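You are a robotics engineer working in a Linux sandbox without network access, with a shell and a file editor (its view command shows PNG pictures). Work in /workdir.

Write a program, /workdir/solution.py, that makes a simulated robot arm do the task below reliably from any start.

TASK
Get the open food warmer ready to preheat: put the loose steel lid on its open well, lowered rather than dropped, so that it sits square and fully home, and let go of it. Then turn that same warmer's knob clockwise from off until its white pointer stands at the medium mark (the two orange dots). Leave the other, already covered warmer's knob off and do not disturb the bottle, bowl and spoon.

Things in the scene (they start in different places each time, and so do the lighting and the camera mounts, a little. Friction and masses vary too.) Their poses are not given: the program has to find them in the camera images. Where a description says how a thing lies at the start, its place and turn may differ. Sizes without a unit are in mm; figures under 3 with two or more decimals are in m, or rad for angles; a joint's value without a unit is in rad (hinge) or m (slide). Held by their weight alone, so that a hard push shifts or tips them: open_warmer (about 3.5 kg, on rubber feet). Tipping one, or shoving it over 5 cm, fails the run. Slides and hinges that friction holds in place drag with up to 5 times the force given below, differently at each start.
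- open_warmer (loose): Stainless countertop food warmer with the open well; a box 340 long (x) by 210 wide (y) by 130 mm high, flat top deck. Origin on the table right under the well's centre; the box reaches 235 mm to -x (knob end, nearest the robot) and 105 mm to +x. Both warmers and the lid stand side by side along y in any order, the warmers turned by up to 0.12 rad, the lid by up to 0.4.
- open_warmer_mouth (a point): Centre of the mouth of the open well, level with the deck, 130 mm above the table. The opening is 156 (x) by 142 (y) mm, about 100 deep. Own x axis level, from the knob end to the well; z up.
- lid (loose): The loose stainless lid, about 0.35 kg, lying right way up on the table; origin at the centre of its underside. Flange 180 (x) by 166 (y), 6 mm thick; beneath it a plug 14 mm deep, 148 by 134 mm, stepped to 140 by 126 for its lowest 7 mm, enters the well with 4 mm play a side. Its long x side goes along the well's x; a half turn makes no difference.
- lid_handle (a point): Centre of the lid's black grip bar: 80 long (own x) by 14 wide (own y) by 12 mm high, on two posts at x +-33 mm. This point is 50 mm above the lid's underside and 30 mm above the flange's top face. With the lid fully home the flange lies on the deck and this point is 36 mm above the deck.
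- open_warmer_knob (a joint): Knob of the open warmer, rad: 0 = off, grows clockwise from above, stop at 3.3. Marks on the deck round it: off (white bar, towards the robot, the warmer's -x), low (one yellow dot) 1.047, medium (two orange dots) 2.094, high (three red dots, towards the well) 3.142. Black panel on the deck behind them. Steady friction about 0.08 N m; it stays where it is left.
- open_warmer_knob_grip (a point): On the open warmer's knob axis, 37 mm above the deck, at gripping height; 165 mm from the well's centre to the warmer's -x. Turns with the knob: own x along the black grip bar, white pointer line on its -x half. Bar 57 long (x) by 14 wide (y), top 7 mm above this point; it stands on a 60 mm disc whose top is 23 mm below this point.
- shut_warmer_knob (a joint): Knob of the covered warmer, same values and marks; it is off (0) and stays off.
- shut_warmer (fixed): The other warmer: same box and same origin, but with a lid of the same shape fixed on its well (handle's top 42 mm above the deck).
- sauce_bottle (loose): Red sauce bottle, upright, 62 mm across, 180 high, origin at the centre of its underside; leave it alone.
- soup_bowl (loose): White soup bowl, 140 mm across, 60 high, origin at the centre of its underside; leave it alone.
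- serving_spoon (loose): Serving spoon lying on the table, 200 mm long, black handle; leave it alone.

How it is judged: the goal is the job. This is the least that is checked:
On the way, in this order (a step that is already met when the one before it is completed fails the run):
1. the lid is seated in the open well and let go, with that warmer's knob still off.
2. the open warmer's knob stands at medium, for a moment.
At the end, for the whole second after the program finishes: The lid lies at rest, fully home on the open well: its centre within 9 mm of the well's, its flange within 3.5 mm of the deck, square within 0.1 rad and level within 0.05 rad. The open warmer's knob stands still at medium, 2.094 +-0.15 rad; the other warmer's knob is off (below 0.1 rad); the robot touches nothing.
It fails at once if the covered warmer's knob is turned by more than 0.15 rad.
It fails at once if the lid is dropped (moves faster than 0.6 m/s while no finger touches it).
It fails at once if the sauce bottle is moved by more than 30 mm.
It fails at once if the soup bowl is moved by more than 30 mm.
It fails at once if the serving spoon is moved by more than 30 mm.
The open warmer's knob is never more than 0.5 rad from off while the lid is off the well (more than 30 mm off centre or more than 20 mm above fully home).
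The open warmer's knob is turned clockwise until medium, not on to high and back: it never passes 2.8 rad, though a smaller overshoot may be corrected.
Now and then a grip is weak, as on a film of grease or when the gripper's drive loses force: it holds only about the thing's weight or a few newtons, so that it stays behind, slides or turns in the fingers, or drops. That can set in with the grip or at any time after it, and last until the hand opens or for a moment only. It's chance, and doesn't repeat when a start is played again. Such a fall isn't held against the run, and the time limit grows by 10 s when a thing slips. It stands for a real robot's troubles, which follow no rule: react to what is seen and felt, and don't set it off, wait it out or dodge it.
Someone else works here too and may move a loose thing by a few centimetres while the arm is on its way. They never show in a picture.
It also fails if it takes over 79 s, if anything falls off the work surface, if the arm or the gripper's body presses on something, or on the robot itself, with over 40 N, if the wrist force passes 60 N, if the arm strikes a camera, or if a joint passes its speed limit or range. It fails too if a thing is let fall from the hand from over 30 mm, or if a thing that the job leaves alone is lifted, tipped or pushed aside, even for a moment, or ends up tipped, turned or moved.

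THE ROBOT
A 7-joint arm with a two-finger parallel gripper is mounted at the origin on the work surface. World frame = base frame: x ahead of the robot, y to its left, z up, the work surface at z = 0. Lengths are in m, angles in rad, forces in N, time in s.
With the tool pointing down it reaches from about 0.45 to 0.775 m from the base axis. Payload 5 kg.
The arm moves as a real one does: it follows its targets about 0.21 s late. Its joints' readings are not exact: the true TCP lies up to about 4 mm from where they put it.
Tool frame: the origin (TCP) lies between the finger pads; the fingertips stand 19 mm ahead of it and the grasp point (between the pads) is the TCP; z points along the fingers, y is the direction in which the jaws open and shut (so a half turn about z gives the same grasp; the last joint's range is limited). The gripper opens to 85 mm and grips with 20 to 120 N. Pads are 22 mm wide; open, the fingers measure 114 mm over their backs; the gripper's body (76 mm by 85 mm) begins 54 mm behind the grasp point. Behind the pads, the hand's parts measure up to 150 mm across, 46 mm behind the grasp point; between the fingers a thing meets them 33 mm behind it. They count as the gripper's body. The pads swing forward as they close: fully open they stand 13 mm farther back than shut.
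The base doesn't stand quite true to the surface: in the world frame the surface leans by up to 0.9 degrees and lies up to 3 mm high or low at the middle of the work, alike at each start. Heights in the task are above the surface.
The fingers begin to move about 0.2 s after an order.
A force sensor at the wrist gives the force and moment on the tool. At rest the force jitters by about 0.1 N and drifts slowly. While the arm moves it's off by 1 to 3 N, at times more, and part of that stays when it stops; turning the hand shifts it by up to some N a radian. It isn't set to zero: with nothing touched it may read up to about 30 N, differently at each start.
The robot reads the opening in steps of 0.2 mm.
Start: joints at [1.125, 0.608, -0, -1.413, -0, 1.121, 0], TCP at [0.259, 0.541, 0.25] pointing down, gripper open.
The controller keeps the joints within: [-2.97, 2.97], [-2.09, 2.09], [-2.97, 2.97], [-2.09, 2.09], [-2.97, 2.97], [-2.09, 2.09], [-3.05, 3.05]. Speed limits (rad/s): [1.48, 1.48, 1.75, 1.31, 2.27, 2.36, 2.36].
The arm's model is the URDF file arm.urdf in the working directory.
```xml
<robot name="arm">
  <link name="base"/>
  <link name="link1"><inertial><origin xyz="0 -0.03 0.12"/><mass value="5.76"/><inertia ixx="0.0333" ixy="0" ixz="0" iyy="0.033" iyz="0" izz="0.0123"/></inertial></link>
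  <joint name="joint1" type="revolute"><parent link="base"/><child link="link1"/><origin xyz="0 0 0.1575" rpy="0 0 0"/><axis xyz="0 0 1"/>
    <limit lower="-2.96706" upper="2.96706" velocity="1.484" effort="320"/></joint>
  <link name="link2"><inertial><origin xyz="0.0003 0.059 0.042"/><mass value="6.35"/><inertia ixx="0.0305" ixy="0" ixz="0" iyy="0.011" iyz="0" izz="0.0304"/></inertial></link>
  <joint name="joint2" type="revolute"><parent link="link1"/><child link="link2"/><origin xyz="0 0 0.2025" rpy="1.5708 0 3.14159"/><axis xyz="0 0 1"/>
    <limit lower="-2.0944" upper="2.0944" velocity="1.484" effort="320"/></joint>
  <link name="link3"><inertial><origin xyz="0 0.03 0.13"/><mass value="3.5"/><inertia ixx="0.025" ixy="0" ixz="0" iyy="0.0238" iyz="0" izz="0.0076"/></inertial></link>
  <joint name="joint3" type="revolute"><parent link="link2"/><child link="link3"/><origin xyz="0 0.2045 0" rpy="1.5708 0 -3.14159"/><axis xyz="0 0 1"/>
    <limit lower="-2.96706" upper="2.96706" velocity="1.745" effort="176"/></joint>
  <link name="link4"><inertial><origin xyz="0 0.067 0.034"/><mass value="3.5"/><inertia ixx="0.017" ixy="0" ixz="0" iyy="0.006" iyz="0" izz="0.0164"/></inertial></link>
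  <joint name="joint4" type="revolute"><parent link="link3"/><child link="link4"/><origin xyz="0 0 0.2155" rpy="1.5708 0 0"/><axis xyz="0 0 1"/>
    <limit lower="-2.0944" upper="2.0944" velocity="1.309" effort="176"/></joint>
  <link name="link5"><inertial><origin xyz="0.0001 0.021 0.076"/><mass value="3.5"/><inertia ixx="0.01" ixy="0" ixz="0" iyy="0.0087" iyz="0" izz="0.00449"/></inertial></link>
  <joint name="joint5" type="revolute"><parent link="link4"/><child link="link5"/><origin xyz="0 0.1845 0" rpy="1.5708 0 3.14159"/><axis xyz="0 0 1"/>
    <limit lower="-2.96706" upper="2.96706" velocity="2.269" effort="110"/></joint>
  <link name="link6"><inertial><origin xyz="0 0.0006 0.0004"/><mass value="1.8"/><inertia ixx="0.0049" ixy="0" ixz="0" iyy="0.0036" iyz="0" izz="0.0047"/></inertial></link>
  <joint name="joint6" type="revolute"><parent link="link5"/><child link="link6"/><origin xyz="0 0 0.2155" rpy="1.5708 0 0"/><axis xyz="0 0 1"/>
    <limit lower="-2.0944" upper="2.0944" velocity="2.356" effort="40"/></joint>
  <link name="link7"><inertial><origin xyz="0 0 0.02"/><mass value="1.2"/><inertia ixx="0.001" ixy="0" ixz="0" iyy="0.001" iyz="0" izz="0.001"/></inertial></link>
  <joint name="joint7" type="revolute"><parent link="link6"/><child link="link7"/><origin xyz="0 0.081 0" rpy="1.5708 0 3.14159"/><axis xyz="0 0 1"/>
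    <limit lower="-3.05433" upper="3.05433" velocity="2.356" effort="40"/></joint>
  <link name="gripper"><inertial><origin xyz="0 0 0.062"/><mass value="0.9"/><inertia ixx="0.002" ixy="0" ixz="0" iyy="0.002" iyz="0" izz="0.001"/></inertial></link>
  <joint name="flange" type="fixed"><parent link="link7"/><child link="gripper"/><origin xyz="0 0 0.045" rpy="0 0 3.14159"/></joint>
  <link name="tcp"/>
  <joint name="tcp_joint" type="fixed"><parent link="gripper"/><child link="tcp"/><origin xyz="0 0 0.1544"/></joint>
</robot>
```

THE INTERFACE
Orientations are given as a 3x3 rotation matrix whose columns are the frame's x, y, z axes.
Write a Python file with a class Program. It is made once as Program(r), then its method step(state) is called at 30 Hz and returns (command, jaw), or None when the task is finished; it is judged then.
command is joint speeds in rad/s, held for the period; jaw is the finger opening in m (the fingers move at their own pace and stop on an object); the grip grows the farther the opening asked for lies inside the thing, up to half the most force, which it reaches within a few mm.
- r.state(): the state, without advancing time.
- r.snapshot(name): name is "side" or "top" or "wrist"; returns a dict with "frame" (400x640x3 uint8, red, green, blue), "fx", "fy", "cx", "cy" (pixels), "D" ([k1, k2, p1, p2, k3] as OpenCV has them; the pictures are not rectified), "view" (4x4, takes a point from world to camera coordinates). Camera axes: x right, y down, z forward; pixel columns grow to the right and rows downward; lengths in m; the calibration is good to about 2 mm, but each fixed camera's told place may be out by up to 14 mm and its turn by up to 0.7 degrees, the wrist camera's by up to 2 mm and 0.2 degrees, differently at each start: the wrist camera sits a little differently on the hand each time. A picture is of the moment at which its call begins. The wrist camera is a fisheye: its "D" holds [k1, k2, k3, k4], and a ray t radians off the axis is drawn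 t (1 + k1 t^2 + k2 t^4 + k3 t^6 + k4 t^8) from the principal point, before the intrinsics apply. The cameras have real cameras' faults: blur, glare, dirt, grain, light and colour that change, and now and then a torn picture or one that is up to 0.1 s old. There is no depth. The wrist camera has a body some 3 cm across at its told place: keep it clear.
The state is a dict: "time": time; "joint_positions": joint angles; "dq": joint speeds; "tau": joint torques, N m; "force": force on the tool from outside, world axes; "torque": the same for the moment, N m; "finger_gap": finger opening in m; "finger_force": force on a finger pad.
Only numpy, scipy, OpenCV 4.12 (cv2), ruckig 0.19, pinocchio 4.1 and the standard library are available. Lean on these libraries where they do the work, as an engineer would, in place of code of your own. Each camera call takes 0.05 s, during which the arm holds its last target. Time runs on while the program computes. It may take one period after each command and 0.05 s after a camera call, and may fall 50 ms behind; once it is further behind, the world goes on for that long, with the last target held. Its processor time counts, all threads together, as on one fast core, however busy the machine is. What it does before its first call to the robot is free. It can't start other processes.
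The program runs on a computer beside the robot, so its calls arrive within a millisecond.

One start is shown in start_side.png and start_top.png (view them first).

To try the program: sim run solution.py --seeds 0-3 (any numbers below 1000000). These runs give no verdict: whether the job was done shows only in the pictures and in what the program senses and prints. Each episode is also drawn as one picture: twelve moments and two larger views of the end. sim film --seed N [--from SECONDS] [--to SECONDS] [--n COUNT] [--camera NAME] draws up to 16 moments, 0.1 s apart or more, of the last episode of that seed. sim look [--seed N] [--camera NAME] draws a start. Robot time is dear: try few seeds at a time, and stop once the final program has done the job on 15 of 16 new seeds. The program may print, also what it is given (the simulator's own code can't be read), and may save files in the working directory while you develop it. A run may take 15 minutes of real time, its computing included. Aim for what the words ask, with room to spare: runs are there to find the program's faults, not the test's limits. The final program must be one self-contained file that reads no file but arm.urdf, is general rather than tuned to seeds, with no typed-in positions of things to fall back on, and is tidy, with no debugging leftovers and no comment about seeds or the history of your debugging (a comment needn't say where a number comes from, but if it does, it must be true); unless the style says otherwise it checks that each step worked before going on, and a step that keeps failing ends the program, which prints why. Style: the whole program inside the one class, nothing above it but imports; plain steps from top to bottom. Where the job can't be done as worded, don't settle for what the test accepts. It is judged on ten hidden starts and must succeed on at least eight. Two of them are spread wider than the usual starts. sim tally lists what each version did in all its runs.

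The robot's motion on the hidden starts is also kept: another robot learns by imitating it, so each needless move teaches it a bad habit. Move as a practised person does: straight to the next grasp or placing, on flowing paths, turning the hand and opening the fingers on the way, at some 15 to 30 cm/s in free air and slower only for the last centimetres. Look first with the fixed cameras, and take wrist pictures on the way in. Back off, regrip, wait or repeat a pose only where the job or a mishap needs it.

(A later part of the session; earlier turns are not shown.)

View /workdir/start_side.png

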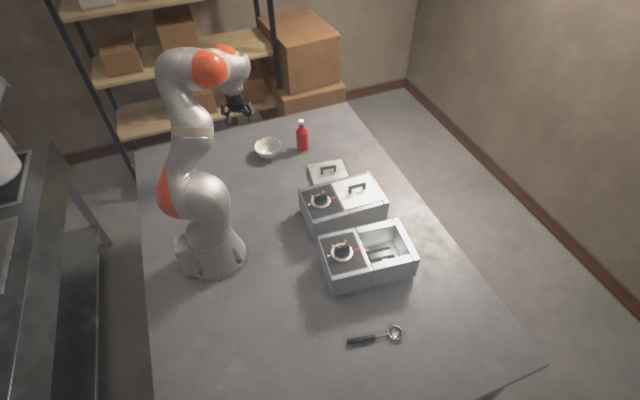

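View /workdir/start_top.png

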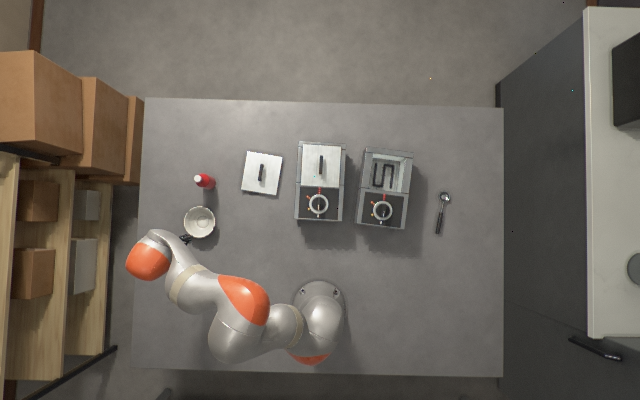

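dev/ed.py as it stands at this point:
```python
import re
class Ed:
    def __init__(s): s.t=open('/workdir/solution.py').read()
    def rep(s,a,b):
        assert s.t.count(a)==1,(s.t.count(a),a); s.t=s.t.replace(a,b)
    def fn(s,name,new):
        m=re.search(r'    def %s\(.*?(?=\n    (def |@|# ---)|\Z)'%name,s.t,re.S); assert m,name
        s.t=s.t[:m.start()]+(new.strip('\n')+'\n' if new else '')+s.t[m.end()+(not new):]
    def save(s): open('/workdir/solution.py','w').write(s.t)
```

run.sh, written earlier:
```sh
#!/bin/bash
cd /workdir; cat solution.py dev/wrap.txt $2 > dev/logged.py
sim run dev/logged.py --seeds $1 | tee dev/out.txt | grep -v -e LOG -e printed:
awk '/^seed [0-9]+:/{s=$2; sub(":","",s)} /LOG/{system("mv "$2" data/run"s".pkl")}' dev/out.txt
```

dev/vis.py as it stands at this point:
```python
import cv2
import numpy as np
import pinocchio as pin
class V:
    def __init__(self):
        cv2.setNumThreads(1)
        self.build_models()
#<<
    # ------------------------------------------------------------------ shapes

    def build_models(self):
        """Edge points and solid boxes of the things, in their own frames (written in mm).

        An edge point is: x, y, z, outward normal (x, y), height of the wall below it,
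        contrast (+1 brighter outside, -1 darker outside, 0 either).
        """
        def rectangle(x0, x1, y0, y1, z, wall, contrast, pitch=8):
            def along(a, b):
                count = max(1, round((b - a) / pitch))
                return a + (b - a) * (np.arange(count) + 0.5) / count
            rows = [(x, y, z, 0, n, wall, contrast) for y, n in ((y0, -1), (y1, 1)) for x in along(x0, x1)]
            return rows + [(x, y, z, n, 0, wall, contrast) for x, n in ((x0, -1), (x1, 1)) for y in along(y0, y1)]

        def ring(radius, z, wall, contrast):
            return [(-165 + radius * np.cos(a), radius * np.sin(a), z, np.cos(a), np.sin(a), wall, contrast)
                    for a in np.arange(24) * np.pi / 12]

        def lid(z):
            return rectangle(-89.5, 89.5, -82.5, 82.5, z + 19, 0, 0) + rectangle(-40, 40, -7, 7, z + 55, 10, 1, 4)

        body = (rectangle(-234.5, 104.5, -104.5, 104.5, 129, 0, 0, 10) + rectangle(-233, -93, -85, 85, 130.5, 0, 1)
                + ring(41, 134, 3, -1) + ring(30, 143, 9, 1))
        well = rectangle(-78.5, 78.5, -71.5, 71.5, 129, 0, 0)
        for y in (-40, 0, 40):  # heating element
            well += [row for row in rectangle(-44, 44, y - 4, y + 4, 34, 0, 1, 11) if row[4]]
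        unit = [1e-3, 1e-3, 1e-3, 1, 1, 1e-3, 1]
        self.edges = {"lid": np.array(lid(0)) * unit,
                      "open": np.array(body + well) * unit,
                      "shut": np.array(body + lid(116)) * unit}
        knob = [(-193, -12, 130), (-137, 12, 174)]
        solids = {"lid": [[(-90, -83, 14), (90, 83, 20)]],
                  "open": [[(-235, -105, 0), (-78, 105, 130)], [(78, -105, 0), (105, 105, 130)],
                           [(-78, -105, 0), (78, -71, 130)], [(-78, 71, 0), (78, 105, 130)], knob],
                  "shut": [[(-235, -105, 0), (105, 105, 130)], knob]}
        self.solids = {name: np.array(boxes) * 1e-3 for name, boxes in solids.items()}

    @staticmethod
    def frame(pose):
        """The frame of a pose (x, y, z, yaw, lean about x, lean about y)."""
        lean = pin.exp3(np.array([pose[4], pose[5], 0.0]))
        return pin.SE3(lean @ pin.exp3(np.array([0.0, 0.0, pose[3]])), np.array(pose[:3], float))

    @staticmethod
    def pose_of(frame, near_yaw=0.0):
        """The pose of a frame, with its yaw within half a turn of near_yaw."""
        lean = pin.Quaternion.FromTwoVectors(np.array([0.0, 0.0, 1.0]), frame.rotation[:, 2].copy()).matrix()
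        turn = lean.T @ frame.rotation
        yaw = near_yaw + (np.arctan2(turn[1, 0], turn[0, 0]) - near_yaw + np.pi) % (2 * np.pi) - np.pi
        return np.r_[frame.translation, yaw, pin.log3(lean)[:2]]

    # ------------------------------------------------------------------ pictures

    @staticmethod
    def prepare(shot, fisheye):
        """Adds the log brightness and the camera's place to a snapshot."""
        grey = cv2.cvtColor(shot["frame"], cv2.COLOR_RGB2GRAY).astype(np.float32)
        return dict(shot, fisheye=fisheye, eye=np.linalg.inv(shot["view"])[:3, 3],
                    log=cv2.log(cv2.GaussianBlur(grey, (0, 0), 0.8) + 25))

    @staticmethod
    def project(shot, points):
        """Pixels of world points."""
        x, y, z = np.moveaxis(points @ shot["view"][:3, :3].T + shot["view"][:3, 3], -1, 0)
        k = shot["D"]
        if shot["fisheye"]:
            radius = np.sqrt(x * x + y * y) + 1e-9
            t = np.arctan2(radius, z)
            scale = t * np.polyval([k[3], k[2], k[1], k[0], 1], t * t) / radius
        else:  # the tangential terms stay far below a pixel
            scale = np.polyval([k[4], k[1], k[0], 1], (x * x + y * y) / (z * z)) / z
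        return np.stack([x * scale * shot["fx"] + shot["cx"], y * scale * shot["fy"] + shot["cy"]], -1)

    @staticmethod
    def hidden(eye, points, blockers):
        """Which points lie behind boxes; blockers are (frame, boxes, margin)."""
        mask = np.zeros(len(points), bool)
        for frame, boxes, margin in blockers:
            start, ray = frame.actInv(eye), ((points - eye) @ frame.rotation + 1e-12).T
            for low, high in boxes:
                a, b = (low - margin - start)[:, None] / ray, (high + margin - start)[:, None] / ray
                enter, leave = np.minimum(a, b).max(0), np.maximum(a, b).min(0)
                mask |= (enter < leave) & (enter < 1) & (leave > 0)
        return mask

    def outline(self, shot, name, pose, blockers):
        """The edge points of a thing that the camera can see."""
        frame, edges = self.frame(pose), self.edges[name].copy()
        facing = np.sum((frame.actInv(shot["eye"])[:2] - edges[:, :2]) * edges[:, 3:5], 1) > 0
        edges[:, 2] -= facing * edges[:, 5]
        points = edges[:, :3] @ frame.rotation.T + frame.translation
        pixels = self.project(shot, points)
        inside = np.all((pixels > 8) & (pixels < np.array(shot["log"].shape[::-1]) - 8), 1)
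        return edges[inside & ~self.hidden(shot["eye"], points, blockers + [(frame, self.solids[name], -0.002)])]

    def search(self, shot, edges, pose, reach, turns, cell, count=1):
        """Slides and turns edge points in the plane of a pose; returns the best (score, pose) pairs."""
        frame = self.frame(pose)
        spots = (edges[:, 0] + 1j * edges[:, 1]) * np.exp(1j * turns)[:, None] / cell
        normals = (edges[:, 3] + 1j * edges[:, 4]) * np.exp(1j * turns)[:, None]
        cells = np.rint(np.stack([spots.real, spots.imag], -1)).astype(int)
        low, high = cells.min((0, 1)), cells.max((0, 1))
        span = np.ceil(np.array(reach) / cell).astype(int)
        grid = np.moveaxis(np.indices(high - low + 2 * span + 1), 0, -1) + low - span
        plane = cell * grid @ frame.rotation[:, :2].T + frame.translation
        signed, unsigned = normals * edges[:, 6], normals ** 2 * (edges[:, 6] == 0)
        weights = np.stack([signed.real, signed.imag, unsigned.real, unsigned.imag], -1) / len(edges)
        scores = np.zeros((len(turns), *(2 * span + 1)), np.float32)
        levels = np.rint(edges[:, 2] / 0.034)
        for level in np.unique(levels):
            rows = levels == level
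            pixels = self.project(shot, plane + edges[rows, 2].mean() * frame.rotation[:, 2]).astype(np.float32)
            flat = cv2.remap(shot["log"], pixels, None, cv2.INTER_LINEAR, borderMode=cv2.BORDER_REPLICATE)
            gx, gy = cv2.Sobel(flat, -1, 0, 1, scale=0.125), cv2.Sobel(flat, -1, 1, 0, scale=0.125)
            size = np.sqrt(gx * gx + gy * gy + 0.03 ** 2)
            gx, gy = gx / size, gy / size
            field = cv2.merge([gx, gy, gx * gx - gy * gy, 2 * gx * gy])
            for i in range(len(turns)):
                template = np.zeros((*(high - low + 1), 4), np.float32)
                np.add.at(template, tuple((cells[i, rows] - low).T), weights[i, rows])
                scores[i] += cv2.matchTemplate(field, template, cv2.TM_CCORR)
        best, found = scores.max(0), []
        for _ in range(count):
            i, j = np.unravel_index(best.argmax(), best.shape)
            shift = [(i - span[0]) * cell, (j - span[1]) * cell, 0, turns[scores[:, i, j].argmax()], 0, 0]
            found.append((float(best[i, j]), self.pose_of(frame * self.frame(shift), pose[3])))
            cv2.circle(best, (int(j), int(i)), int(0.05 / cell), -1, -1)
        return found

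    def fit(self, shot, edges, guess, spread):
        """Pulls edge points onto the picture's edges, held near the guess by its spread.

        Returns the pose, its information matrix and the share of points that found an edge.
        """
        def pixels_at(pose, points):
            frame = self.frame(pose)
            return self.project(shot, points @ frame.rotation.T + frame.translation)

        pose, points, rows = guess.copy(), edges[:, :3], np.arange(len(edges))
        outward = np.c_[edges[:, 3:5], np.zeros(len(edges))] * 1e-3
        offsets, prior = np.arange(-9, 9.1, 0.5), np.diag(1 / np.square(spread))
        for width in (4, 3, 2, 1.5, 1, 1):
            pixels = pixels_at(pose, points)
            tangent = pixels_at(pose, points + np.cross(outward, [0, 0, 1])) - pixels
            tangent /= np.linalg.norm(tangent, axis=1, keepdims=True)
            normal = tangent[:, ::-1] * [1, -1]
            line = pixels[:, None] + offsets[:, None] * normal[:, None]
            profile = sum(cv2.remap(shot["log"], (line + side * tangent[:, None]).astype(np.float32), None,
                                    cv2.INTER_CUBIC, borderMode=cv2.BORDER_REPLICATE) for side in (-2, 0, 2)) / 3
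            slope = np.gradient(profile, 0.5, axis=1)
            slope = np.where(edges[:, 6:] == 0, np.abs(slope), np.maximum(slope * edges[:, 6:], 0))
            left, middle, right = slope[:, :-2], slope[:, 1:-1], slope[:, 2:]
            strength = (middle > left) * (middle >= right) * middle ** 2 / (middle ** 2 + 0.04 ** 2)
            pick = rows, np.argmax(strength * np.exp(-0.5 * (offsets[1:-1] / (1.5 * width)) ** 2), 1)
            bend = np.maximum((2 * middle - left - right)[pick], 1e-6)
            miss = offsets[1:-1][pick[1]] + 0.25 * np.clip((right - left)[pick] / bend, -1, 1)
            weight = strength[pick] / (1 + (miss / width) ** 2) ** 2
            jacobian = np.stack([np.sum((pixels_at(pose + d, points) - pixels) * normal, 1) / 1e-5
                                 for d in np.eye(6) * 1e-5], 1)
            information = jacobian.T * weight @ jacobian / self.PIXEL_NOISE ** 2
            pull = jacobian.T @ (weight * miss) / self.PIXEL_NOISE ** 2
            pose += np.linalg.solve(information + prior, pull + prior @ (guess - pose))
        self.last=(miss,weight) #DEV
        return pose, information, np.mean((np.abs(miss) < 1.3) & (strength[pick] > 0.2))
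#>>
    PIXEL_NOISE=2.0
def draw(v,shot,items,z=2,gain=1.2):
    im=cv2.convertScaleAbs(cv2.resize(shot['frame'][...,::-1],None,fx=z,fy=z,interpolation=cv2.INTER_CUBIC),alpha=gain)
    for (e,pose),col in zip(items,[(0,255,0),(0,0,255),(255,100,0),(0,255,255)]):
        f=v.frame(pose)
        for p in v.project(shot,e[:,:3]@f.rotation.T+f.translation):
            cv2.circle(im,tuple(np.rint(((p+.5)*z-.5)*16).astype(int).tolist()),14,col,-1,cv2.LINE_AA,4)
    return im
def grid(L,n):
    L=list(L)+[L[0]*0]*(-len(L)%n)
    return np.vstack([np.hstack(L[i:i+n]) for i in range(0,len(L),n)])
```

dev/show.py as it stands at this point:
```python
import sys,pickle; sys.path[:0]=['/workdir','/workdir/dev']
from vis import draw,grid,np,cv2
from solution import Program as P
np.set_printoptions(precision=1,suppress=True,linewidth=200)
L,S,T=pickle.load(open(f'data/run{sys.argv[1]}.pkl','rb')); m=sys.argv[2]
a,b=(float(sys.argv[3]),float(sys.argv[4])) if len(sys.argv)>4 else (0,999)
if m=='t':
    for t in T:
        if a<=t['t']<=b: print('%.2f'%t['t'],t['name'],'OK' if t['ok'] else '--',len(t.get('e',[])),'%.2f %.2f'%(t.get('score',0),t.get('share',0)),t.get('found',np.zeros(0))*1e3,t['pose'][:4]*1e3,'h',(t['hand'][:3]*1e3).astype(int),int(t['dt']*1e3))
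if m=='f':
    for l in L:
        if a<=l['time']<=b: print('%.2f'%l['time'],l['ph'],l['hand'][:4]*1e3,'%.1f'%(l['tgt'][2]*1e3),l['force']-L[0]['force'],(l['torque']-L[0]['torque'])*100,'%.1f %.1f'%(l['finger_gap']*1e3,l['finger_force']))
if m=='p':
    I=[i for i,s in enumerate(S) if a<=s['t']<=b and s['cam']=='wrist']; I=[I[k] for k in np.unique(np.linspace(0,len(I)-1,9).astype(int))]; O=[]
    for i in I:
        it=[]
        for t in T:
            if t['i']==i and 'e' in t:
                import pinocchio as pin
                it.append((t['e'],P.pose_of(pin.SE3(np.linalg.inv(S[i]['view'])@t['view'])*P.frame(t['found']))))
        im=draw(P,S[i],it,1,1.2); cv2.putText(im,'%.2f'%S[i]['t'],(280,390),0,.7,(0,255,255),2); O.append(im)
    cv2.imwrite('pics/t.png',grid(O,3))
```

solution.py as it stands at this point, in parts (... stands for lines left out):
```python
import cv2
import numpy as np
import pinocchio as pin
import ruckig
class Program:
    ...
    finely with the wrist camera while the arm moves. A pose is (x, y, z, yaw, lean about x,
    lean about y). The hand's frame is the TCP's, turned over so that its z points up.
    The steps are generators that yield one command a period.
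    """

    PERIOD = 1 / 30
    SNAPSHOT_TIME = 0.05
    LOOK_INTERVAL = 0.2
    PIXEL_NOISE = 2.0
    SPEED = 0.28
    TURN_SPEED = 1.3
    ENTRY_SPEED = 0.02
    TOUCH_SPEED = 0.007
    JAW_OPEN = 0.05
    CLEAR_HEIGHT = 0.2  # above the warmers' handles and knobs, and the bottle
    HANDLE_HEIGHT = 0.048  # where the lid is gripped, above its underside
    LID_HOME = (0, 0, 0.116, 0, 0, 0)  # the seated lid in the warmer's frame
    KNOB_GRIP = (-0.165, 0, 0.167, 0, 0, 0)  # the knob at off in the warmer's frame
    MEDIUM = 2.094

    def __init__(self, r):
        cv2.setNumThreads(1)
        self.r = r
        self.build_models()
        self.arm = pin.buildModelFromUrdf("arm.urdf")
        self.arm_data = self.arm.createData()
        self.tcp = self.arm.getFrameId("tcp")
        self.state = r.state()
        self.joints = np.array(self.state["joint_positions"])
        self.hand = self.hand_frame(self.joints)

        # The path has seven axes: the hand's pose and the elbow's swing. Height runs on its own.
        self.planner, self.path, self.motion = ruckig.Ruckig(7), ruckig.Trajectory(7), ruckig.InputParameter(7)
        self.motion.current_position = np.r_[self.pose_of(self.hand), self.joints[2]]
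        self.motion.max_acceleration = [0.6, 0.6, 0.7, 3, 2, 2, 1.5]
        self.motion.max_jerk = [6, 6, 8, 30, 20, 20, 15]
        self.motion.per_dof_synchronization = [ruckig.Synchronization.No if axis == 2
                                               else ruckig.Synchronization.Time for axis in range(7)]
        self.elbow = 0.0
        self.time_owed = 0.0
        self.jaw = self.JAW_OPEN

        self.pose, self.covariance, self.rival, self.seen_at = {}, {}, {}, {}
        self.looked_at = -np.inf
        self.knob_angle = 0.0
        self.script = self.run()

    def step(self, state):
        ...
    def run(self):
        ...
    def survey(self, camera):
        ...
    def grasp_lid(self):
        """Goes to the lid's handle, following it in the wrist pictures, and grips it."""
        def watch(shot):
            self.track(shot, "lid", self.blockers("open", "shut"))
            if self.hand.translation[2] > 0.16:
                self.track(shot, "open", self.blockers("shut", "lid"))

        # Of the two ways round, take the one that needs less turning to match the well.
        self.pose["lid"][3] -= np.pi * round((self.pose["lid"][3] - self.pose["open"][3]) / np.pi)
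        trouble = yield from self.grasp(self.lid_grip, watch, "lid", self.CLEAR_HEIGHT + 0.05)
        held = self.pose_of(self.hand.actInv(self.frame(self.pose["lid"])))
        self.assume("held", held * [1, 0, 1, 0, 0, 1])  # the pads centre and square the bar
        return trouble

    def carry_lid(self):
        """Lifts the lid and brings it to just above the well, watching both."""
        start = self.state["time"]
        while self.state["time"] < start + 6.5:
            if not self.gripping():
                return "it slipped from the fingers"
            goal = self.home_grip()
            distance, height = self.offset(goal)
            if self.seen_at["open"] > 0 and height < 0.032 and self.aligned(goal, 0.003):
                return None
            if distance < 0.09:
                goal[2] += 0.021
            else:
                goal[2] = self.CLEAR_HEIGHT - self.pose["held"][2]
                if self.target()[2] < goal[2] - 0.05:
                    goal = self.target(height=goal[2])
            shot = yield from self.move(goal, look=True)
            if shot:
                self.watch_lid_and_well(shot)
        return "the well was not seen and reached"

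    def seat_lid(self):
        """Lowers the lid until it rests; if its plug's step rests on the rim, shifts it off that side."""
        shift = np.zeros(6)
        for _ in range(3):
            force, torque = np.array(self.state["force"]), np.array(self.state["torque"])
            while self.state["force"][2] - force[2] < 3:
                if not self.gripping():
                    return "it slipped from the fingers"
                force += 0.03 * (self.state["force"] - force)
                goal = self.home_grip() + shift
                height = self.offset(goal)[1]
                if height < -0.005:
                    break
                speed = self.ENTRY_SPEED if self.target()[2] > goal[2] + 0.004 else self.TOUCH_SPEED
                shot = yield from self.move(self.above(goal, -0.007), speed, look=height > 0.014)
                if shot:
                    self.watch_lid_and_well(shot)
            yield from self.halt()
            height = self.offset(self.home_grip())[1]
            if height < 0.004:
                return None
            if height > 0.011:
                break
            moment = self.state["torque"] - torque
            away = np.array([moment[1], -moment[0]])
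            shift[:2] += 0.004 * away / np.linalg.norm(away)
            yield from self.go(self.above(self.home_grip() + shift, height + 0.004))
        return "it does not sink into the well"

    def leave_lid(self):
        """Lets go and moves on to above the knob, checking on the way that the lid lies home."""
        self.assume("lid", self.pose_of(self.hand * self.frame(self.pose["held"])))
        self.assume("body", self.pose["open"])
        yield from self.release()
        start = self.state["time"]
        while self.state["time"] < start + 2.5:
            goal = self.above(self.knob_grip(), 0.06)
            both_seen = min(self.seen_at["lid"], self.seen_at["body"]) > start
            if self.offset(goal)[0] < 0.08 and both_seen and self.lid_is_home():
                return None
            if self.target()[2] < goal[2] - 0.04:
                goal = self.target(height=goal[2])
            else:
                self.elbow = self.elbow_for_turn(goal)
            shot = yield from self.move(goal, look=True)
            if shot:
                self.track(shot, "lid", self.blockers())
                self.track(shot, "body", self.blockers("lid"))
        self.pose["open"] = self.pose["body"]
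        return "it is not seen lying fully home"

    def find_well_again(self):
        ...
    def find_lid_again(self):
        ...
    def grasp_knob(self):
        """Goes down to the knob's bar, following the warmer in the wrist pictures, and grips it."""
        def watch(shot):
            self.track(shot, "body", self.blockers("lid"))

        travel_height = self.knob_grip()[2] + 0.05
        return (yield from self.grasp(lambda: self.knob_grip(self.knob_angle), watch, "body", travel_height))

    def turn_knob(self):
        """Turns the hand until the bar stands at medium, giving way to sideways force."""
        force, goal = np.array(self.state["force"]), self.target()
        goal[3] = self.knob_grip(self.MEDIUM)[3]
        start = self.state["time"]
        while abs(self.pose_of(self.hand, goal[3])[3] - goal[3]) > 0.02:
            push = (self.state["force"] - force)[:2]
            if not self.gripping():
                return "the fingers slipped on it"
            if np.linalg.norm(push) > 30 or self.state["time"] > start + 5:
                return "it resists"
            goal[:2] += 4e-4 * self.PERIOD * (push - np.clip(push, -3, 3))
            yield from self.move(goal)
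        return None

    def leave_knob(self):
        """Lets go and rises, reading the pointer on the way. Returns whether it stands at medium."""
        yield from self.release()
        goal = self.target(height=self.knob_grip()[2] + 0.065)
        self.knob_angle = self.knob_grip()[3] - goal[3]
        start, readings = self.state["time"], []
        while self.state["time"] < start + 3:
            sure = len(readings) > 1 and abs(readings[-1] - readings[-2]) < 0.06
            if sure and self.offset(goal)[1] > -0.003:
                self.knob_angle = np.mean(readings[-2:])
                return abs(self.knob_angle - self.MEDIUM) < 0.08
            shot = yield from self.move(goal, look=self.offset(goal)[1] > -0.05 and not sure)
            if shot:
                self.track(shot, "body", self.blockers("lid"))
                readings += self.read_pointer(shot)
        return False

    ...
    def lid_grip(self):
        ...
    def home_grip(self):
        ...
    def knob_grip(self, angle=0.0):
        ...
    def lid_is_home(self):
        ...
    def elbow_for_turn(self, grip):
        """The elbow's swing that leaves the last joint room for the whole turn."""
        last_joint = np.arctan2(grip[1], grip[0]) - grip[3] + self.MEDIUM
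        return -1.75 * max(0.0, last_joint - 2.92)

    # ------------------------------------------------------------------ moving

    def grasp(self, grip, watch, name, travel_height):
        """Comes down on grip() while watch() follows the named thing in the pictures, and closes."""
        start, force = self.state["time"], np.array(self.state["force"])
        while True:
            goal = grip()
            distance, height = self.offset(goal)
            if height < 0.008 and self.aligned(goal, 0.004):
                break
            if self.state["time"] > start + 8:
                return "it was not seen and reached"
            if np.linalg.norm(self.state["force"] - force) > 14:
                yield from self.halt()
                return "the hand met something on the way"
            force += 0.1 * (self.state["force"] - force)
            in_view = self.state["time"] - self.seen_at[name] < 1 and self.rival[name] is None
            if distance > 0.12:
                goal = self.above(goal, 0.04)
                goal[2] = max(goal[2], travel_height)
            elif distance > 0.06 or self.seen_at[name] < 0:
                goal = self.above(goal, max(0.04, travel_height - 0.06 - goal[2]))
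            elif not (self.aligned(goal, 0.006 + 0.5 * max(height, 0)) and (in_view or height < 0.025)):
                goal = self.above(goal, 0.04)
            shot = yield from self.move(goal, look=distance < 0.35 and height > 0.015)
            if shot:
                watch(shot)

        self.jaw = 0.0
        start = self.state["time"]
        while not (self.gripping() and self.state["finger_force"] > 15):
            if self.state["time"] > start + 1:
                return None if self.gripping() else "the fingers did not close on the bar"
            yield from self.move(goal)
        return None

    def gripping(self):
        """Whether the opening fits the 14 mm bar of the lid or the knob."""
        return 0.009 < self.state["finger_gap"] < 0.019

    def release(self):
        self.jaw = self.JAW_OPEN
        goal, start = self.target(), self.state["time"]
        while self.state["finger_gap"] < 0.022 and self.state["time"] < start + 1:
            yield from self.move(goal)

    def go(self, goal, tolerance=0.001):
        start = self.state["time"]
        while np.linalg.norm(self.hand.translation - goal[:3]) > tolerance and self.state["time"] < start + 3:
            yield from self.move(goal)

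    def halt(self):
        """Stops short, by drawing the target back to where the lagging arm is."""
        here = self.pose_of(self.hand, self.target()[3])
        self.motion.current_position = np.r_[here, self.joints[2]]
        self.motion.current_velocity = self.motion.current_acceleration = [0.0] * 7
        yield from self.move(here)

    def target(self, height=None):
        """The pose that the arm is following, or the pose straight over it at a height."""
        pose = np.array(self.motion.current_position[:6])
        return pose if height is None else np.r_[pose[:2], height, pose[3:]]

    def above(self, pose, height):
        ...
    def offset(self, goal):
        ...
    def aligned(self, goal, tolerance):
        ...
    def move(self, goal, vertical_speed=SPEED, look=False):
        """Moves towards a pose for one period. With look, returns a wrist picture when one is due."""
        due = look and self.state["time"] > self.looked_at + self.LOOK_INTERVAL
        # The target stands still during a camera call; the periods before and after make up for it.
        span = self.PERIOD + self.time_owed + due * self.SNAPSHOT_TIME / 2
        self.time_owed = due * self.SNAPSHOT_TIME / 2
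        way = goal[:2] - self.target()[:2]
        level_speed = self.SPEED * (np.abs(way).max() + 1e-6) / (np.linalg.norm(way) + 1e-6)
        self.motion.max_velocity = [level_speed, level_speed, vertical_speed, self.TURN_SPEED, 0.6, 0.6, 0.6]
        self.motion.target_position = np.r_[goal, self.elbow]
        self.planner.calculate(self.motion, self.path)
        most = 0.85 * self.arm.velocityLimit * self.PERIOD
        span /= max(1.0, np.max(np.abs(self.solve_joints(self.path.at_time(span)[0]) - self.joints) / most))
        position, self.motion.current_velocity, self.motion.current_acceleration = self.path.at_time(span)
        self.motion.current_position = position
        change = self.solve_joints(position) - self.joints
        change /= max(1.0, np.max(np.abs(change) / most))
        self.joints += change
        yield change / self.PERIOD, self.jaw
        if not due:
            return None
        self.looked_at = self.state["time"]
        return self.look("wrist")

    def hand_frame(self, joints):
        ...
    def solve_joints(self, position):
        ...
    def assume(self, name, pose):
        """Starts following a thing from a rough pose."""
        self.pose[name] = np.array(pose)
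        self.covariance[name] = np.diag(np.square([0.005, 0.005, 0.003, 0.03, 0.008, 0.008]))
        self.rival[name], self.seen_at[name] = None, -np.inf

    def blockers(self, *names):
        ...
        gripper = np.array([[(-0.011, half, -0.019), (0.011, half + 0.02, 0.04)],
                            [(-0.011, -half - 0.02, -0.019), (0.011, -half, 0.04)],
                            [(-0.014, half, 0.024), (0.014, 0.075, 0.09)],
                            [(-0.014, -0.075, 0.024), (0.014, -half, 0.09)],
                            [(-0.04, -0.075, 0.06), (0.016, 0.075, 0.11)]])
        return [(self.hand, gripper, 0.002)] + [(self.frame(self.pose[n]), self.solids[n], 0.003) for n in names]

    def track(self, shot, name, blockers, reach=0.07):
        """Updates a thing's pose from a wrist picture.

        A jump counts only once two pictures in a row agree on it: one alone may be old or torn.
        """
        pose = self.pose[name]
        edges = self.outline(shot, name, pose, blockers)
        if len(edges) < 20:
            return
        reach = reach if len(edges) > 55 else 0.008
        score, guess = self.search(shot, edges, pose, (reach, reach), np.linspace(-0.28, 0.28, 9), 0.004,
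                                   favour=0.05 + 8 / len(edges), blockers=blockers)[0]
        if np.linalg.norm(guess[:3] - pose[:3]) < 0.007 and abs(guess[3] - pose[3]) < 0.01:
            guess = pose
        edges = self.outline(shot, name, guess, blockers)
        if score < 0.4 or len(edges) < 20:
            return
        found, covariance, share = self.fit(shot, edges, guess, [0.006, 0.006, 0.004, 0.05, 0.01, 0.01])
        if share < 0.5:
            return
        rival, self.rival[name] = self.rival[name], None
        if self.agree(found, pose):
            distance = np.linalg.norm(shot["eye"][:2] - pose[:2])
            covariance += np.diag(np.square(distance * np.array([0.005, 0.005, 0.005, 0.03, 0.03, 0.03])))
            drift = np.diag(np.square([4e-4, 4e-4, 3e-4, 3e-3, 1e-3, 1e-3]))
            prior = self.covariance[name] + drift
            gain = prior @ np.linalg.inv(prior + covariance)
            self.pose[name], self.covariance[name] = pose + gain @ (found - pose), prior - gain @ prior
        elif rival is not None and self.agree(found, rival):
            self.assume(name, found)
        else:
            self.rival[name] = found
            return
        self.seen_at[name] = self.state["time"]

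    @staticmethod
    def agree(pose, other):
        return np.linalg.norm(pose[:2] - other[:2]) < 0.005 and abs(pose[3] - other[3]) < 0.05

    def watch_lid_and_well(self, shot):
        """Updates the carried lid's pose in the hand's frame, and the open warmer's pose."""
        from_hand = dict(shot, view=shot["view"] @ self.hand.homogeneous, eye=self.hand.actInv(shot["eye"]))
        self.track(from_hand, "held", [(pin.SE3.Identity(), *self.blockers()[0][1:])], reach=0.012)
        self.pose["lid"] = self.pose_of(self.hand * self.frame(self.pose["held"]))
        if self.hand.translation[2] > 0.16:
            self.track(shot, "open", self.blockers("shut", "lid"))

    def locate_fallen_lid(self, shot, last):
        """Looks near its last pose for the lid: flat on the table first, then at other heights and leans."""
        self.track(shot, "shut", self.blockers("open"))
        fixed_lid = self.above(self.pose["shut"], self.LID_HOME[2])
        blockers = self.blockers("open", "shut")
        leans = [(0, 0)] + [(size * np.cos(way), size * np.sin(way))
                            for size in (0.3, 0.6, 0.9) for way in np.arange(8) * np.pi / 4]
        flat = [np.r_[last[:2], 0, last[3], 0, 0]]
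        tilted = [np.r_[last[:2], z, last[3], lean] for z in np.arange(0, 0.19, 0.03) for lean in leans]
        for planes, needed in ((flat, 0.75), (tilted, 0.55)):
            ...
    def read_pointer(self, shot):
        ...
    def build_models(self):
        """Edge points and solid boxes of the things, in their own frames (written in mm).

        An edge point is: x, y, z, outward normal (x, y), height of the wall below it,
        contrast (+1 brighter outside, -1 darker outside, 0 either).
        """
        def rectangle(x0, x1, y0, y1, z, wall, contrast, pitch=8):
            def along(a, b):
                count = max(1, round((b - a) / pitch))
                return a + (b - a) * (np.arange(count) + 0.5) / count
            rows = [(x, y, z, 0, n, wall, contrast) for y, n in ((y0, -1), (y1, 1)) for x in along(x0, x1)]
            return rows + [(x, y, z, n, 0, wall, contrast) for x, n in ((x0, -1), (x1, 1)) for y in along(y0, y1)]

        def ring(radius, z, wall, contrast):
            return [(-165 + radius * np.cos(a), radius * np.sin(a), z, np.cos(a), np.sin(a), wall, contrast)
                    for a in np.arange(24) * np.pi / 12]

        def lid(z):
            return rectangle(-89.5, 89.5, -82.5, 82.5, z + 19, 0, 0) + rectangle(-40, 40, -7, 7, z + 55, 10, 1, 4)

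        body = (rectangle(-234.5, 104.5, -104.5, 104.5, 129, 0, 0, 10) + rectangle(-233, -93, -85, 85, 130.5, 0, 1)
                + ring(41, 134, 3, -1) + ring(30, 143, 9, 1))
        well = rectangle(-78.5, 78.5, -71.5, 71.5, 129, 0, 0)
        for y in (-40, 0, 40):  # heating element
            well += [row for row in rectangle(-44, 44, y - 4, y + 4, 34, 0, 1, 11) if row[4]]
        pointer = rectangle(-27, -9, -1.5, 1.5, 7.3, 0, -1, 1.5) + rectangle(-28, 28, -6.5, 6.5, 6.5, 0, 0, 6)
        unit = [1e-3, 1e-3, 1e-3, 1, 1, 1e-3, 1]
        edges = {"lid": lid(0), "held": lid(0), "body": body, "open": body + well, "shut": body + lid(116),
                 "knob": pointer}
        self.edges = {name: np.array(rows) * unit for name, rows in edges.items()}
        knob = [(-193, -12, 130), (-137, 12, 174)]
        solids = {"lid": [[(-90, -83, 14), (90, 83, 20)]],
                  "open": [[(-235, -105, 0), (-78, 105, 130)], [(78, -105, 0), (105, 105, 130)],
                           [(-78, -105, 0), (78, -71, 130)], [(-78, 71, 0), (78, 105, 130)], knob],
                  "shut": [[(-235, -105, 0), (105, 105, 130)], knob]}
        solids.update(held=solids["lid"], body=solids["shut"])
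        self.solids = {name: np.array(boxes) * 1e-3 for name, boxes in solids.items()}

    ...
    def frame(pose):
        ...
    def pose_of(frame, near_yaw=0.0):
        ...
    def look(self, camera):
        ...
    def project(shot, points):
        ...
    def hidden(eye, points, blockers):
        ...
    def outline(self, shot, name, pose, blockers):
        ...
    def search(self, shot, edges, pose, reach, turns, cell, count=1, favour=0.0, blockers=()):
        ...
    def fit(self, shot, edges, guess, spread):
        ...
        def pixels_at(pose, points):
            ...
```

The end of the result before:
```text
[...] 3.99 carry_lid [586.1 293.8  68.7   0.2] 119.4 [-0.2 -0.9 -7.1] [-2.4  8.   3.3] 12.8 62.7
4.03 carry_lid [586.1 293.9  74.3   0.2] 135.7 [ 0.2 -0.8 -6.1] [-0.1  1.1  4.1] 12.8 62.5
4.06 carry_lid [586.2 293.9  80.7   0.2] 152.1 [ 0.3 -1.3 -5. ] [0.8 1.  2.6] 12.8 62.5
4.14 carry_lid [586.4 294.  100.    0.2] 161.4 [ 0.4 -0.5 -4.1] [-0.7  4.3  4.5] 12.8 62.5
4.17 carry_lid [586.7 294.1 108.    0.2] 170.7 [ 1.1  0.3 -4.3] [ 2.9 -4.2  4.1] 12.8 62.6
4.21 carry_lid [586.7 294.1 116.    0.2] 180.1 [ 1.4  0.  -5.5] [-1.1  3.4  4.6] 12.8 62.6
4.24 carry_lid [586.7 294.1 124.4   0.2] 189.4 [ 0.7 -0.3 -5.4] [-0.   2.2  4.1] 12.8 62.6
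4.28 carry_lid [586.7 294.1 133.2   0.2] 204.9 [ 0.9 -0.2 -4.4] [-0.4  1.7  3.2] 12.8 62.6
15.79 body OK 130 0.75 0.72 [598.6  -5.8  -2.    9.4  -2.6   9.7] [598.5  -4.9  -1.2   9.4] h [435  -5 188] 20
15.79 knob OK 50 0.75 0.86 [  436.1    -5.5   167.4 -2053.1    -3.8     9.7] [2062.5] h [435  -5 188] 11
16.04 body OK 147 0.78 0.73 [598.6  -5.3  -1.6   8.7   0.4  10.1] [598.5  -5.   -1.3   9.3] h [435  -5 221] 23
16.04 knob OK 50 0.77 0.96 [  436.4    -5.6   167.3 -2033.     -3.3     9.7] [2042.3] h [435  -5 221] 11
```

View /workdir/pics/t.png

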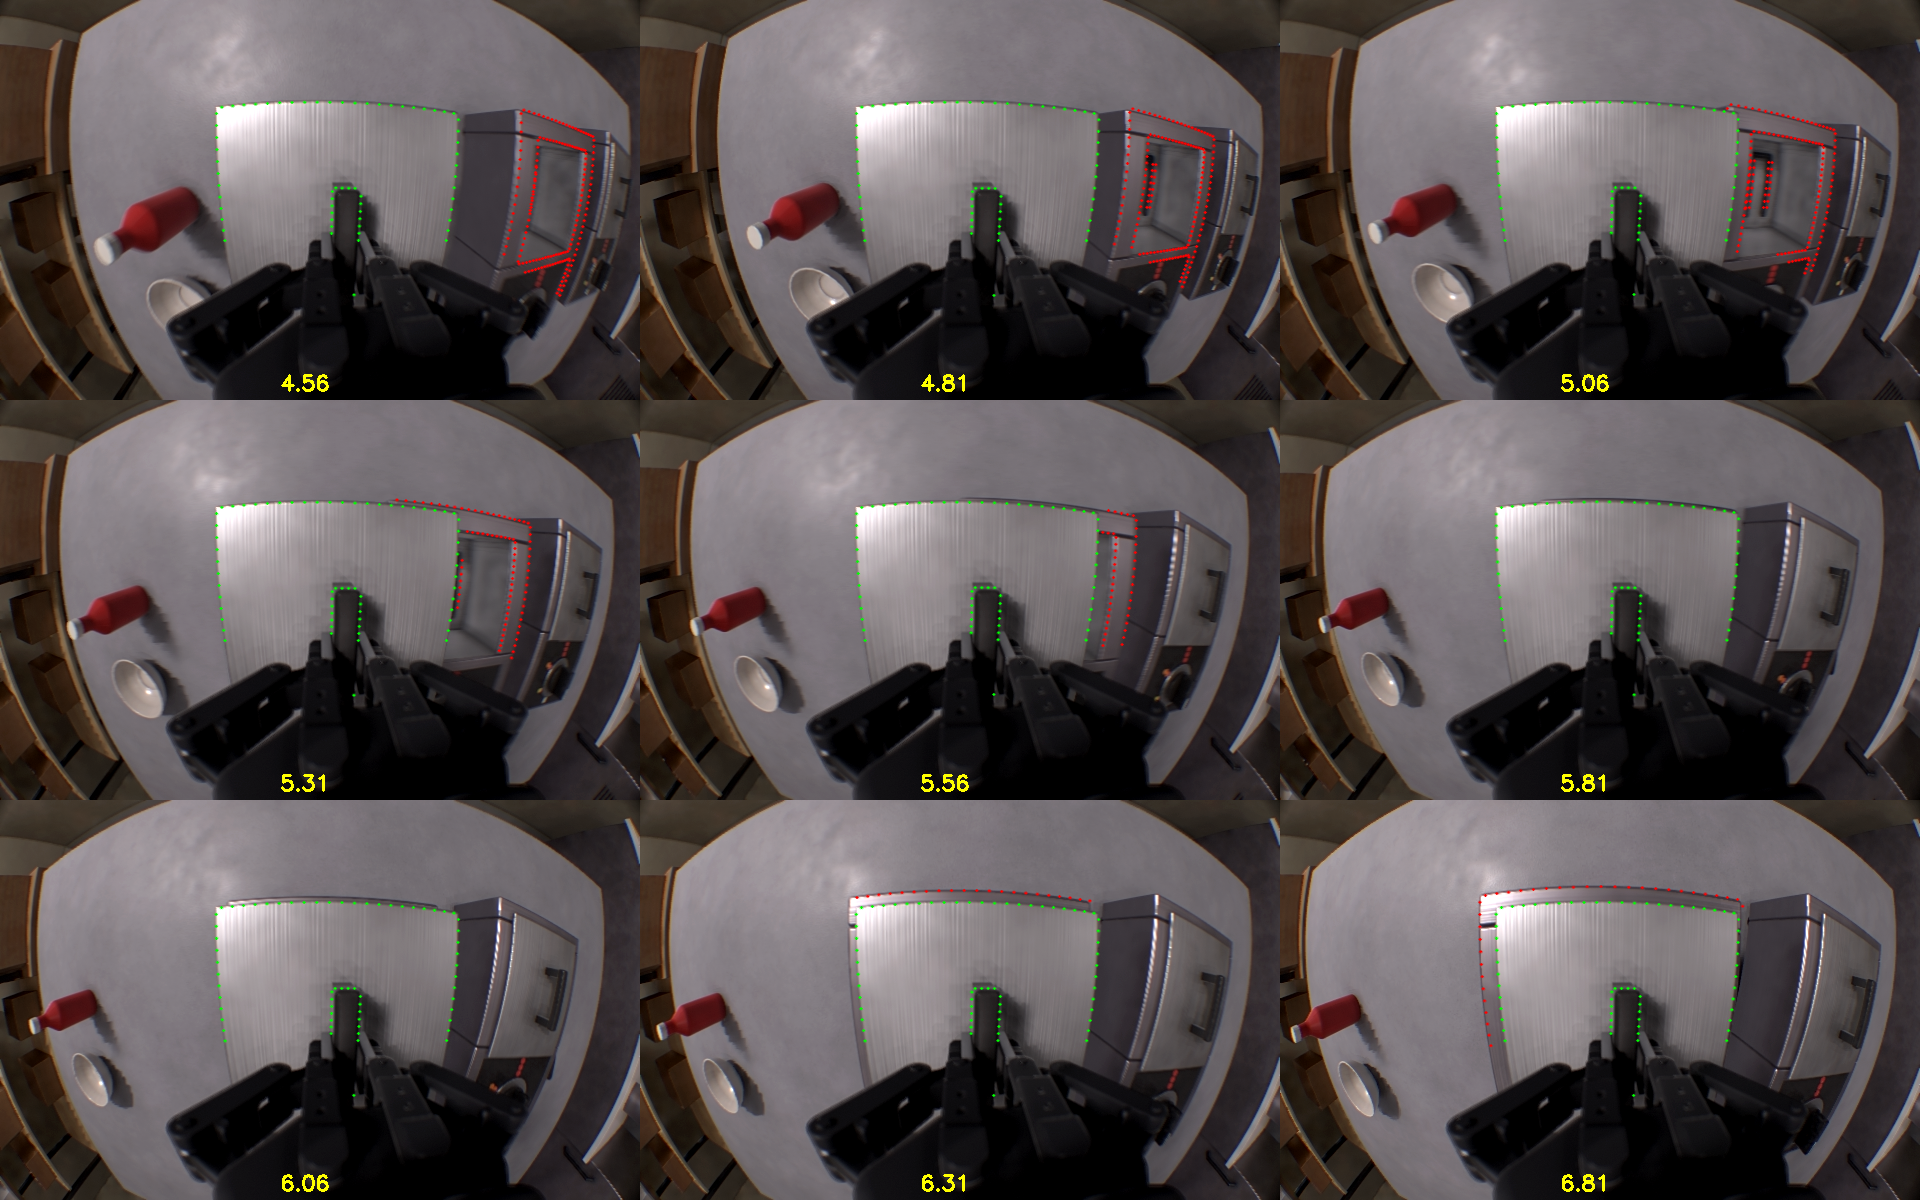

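```bash
cd /workdir; cat > dev/e2.py <<'E'
from ed import Ed
e=Ed()
a=e.t.index("        # The path has seven axes"); b=e.t.index("        self.elbow = 0.0\n")
e.t=e.t[:a]+'''        # The path has seven axes: the hand's pose and the elbow's swing. Height is planned apart
        # from the rest, which rounds the corners between lifting, travelling and lowering.
        self.path = np.zeros((3, 7))  # position, speed, acceleration
        self.path[0] = np.r_[self.pose_of(self.hand), self.joints[2]]
'''+e.t[b:]
e.rep("    LOOK_INTERVAL = 0.2\n","    LOOK_OFTEN, LOOK_SELDOM, LOOK_NEVER = 0.1, 0.27, np.inf  # least time between wrist pictures\n")
e.rep("JAW_OPEN = 0.05","JAW_OPEN = 0.085")
e.rep("    ENTRY_SPEED","    APPROACH_SPEED = 0.12\n    ENTRY_SPEED")
e.rep("    JAW_OPEN","    ACCELERATION = np.array([0.6, 0.6, 0.7, 3, 2, 2, 1.5])\n    SENSOR_HEIGHT = 0.2  # the point that the wrist moment is taken about, above the TCP\n    JAW_OPEN")
e.rep("HANDLE_HEIGHT = 0.048","HANDLE_HEIGHT = 0.049")
e.rep("(-0.165, 0, 0.167, 0, 0, 0)  # the knob at off in the warmer's frame","(-0.165, 0, 0.173, 0, 0, 0)  # the hand on the knob at off, fingertips clear of its disc")
e.rep("1.5, 7.3, 0, -1, 1.5) + rectangle(-28, 28, -6.5, 6.5, 6.5,","1.5, 1.3, 0, -1, 1.5) + rectangle(-28, 28, -6.5, 6.5, 0.5,")
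e.rep("self.pose, self.covariance, self.rival, self.seen_at = {}, {}, {}, {}","self.pose, self.covariance, self.rival, self.seen_at, self.seen_from = {}, {}, {}, {}, {}")
e.rep("        self.knob_angle = 0.0\n","        self.knob_angle = 0.0\n        self.free_force = np.array(self.state[\"force\"])\n")
e.rep('''            shot = yield from self.move(goal, look=True)
            if shot:
                self.watch_lid_and_well(shot)
        return "the well''','''            shot = yield from self.move(goal, look=self.LOOK_OFTEN if distance < 0.24 else self.LOOK_SELDOM)
            if shot:
                self.watch_lid_and_well(shot)
        return "the well''')
e.t=e.t.replace("look=True","look=self.LOOK_OFTEN")
e.rep('''                shot = yield from self.move(self.above(goal, -0.007), speed, look=height > 0.014)
''','''                look = self.LOOK_OFTEN if height > 0.012 else self.LOOK_NEVER
                shot = yield from self.move(self.above(goal, -0.007), speed, look)
''')
e.rep('''            moment = self.state["torque"] - torque
''','''            to_plug = [0, 0, self.pose["held"][2] - self.SENSOR_HEIGHT]
            moment = self.state["torque"] - torque - np.cross(to_plug, self.state["force"] - force)
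''')
e.rep('''                force += 0.03 * (self.state["force"] - force)
''','''                force += 0.03 * (self.state["force"] - force)
                torque += 0.03 * (self.state["torque"] - torque)
''')
e.rep("shift[:2] += 0.004 *","shift[:2] += 0.0035 *")
e.fn('turn_knob','''
    def turn_knob(self):
        """Turns the hand until the bar stands at medium, giving way to any push from the knob."""
        start, goal = self.state["time"], self.target()
        goal[3] = self.knob_grip(self.MEDIUM)[3]
        while abs(self.pose_of(self.hand, goal[3])[3] - goal[3]) > 0.02:
            push = self.state["force"] - self.free_force
            if not self.gripping():
                yield from self.halt()
                return "the fingers slipped on it"
            if np.linalg.norm(push) > 35 or self.state["time"] > start + 5:
                yield from self.halt()
                return "it resists"
            goal[:3] += self.PERIOD * np.array([4e-4, 4e-4, 4e-5]) * (push - np.clip(push, -3, 3))
            yield from self.move(goal)
        return None
''')
e.rep('''            shot = yield from self.move(goal, look=self.offset(goal)[1] > -0.05 and not sure)
''','''            look = self.LOOK_OFTEN if self.offset(goal)[1] > -0.04 and not sure else self.LOOK_NEVER
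            shot = yield from self.move(goal, look=look)
''')
e.rep("self.knob_grip()[2] + 0.065","self.knob_grip()[2] + 0.06")
e.rep("self.above(self.knob_grip(), 0.06)","self.above(self.knob_grip(), 0.05)")
e.fn('grasp','''
    def grasp(self, grip, watch, name, travel_height):
        """Comes down on grip() while watch() follows the named thing in the pictures, and closes."""
        start, self.free_force = self.state["time"], np.array(self.state["force"])
        while True:
            goal = grip()
            distance, height = self.offset(goal)
            if height < 0.014 and self.aligned(goal, 0.004):
                break
            if self.state["time"] > start + 8:
                return "it was not seen and reached"
            if np.linalg.norm(self.state["force"] - self.free_force) > 12:
                yield from self.halt()
                return "the hand met something on the way"
            self.free_force += 0.1 * (self.state["force"] - self.free_force)

            rival = self.rival[name]
            in_doubt = rival is not None and np.linalg.norm((rival - self.pose[name])[:2]) > 0.012
            in_view = self.state["time"] - self.seen_at[name] < 0.7 or height < 0.025
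            lead = self.frame(goal).actInv(self.target()[:3])
            speed = self.APPROACH_SPEED if 0 < lead[2] < 0.1 else self.SPEED
            if distance > 0.12:
                goal = self.above(goal, 0.05)
                goal[2] = max(goal[2], travel_height)
            elif distance > 0.06 or self.seen_at[name] < 0:
                goal = self.above(goal, max(0.05, travel_height - 0.08 - goal[2]))
            elif in_doubt or not in_view or np.hypot(*lead[:2]) > 0.012:
                goal = self.above(goal, 0.04)
            look = self.LOOK_OFTEN if distance < 0.12 else self.LOOK_SELDOM
            shot = yield from self.move(goal, speed, look)
            if shot:
                watch(shot)

        self.jaw = 0.0
        start = self.state["time"]
        while not (self.gripping() and self.state["finger_force"] > 30):
            if self.state["time"] > start + 1.2:
                return None if self.gripping() else "the fingers did not close on the bar"
            yield from self.move(goal, self.APPROACH_SPEED)
        return None
''')
e.fn('halt','''
    def halt(self):
        """Stops short, by drawing the target back to where the lagging arm is."""
        self.path[0] = np.r_[self.pose_of(self.hand, self.path[0, 3]), self.state["joint_positions"][2]]
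        self.path[1:] = 0
        yield from self.move(self.target())
''')
e.rep("np.array(self.motion.current_position[:6])","self.path[0, :6].copy()")
e.fn('move','''
    def move(self, goal, vertical_speed=SPEED, look=LOOK_NEVER):
        """Moves towards a pose for one period; returns a wrist picture when one is due."""
        due = self.state["time"] - self.looked_at > look
        # The target stands still during a camera call; the periods before and after make up for it.
        span = self.PERIOD + self.time_owed + due * self.SNAPSHOT_TIME / 2
        self.time_owed = due * self.SNAPSHOT_TIME / 2
        most = 0.85 * self.arm.velocityLimit * self.PERIOD
        change = self.solve_joints(self.plan(goal, vertical_speed, span)[0]) - self.joints
        self.path = self.plan(goal, vertical_speed, span / max(1.0, np.max(np.abs(change) / most)))
        change = self.solve_joints(self.path[0]) - self.joints
        change /= max(1.0, np.max(np.abs(change) / most))
        self.joints += change
        yield change / self.PERIOD, self.jaw
        if not due:
            return None
        self.looked_at = self.state["time"]
        return self.look("wrist")

    def plan(self, goal, vertical_speed, span):
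        """The path's state after a span of time on a jerk-limited way to a pose."""
        way = goal[:2] - self.path[0, :2]
        level_speed = self.SPEED * (np.abs(way).max() + 1e-6) / (np.linalg.norm(way) + 1e-6)
        speeds = np.array([level_speed, level_speed, vertical_speed, self.TURN_SPEED, 0.6, 0.6, 0.7])
        path = self.path.copy()
        for axes in ([0, 1, 3, 4, 5, 6], [2]):
            motion, trajectory = ruckig.InputParameter(len(axes)), ruckig.Trajectory(len(axes))
            motion.current_position, motion.current_velocity, motion.current_acceleration = path[:, axes].round(9)
            motion.target_position = np.r_[goal, self.elbow][axes].round(9)
            motion.max_velocity = speeds[axes]
            motion.max_acceleration = self.ACCELERATION[axes]
            motion.max_jerk = 10 * self.ACCELERATION[axes]
            try:
                ruckig.Ruckig(len(axes)).calculate(motion, trajectory)
            except ruckig.RuckigError:  # no common duration was found
                motion.synchronization = ruckig.Synchronization.No
                ruckig.Ruckig(len(axes)).calculate(motion, trajectory)
            path[:, axes] = trajectory.at_time(span)
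        return path
''')
e.rep("self.looked_at = -np.inf","self.looked_at = self.state[\"time\"]")
e.rep("self.rival[name], self.seen_at[name] = None, -np.inf","self.rival[name], self.seen_at[name], self.seen_from[name] = None, -np.inf, self.hand.translation.copy()")
a=e.t.index("        rival, self.rival[name] = "); b=e.t.index("    def watch_lid_and_well")
e.t=e.t[:a]+'''        aside = np.linalg.norm(shot["eye"][:2] - pose[:2])

        def agrees(other):
            return np.linalg.norm(found[:2] - other[:2]) < 0.005 + 0.015 * aside and abs(found[3] - other[3]) < 0.05

        rival, self.rival[name] = self.rival[name], None
        if agrees(pose):
            # Slanted views count for less, and so does what was seen from elsewhere.
            covariance += np.diag(np.square(aside * np.array([0.008, 0.008, 0.005, 0.03, 0.03, 0.03])))
            travel = 0.02 + np.linalg.norm(self.hand.translation - self.seen_from[name])
            drift = travel * np.array([0.025, 0.025, 0.01, 0.1, 0.04, 0.04])
            prior = self.covariance[name] + np.diag(np.square(drift))
            gain = prior @ np.linalg.inv(prior + covariance)
            self.pose[name], self.covariance[name] = pose + gain @ (found - pose), prior - gain @ prior
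        elif rival is not None and agrees(rival):
            self.assume(name, found)
        else:
            self.rival[name] = found
            return
        self.seen_at[name], self.seen_from[name] = self.state["time"], self.hand.translation.copy()

'''+e.t[b:]
e.fn('watch_lid_and_well','''
    def watch_lid_and_well(self, shot):
        """Updates the open warmer's pose, and the lid's in the hand, where it may slide and swing."""
        from_hand = dict(shot, view=shot["view"] @ self.hand.homogeneous, eye=self.hand.actInv(shot["eye"]))
        held = self.pose["held"]
        edges = self.outline(from_hand, "lid", held, [(pin.SE3.Identity(), *self.blockers()[0][1:])])
        found, _, share = self.fit(from_hand, edges, held, [0.004, 0.001, 0.004, 0.005, 1e-4, 0.04])
        if share > 0.5:
            self.pose["held"] = held + 0.6 * (found - held)
        self.pose["lid"] = self.pose_of(self.hand * self.frame(self.pose["held"]))
        if self.hand.translation[2] > 0.16:
            self.track(shot, "open", self.blockers("shut", "lid"))
''')
e.rep('''self.assume("held", held * [1, 0, 1, 0, 0, 1])''','''self.pose["held"] = held * [1, 0, 1, 0, 0, 1]''')
e.rep("blockers, reach=0.07):","blockers):"); e.rep("reach = reach if len","reach = 0.07 if len")
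e.rep('''"held": lid(0), "body": body, "open": body + well, "shut": body + lid(116),
                 "knob"''','''"body": body, "open": body + well, "shut": body + lid(116), "knob"''')
e.rep('''solids.update(held=solids["lid"], body=solids["shut"])''','''solids["body"] = solids["shut"] + [[(-96, -89, 128), (96, 89, 138)]]''')
e.t=e.t.replace('''self.track(shot, "body", self.blockers("lid"))''','''self.track(shot, "body", self.blockers())''')
e.save()
w=open('/workdir/dev/wrap.txt').read()
w=w.replace("        super().__init__(r)","        s.fn='/workdir/data/r_%d.pkl'%time.time_ns(); s.f=open(s.fn,'wb'); print('LOG',s.fn); s.n=(0,0,0)\n        super().__init__(r)")
a=w.index("        if o is None:"); b=w.index("        return o\n    def tamper")
w=w[:a]+"""        pickle.dump((s.L[s.n[0]:],s.S[s.n[1]:],s.T[s.n[2]:]),s.f); s.f.flush(); s.n=(len(s.L),len(s.S),len(s.T))
        if o is not None: o=s.tamper(o)
"""+w[b:]+'''    def lid_is_home(s):
        o=super().lid_is_home()
        if o: print('home err',(s.pose_of((s.frame(s.pose["body"])*s.frame(s.LID_HOME)).actInv(s.frame(s.pose["lid"])))*1e3).round(1),end='; ')
        return o
    def halt(s):
        if 'held' in s.pose: print('halt h=%.1f'%(s.offset(s.home_grip())[1]*1e3),'held',(s.pose['held']*1e3).round(1),end='; ')
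        yield from super().halt()
'''
w=w.replace("import pickle, time, traceback","import pickle, time, traceback\nnp.set_printoptions(suppress=True)")
open('/workdir/dev/wrap.txt','w').write(w)
s=open('/workdir/dev/show.py').read().replace("pickle.load(open(f'data/run{sys.argv[1]}.pkl','rb'))","load(sys.argv[1])").replace("import draw,","import load,draw,")
open('/workdir/dev/show.py','w').write(s)
open('/workdir/dev/vis.py','a').write('''
def load(n):
    import pickle
    f=open(f'/workdir/data/run{n}.pkl','rb'); O=[[],[],[]]
    while 1:
        try: x=pickle.load(f)
        except Exception: return O
        for o,a in zip(O,x): o+=a
''')
E
python3 dev/e2.py && python3 -c "import ruckig;print(ruckig.RuckigError)" && time dev/run.sh 2,3,0,11
```

```text
Traceback (most recent call last):
  File "<string>", line 1, in <module>
    import ruckig;print(ruckig.RuckigError)
    ^^^^^^^^^^^^^
ImportError: libstdc++.so.6: cannot open shared object file: No such file or directory
```

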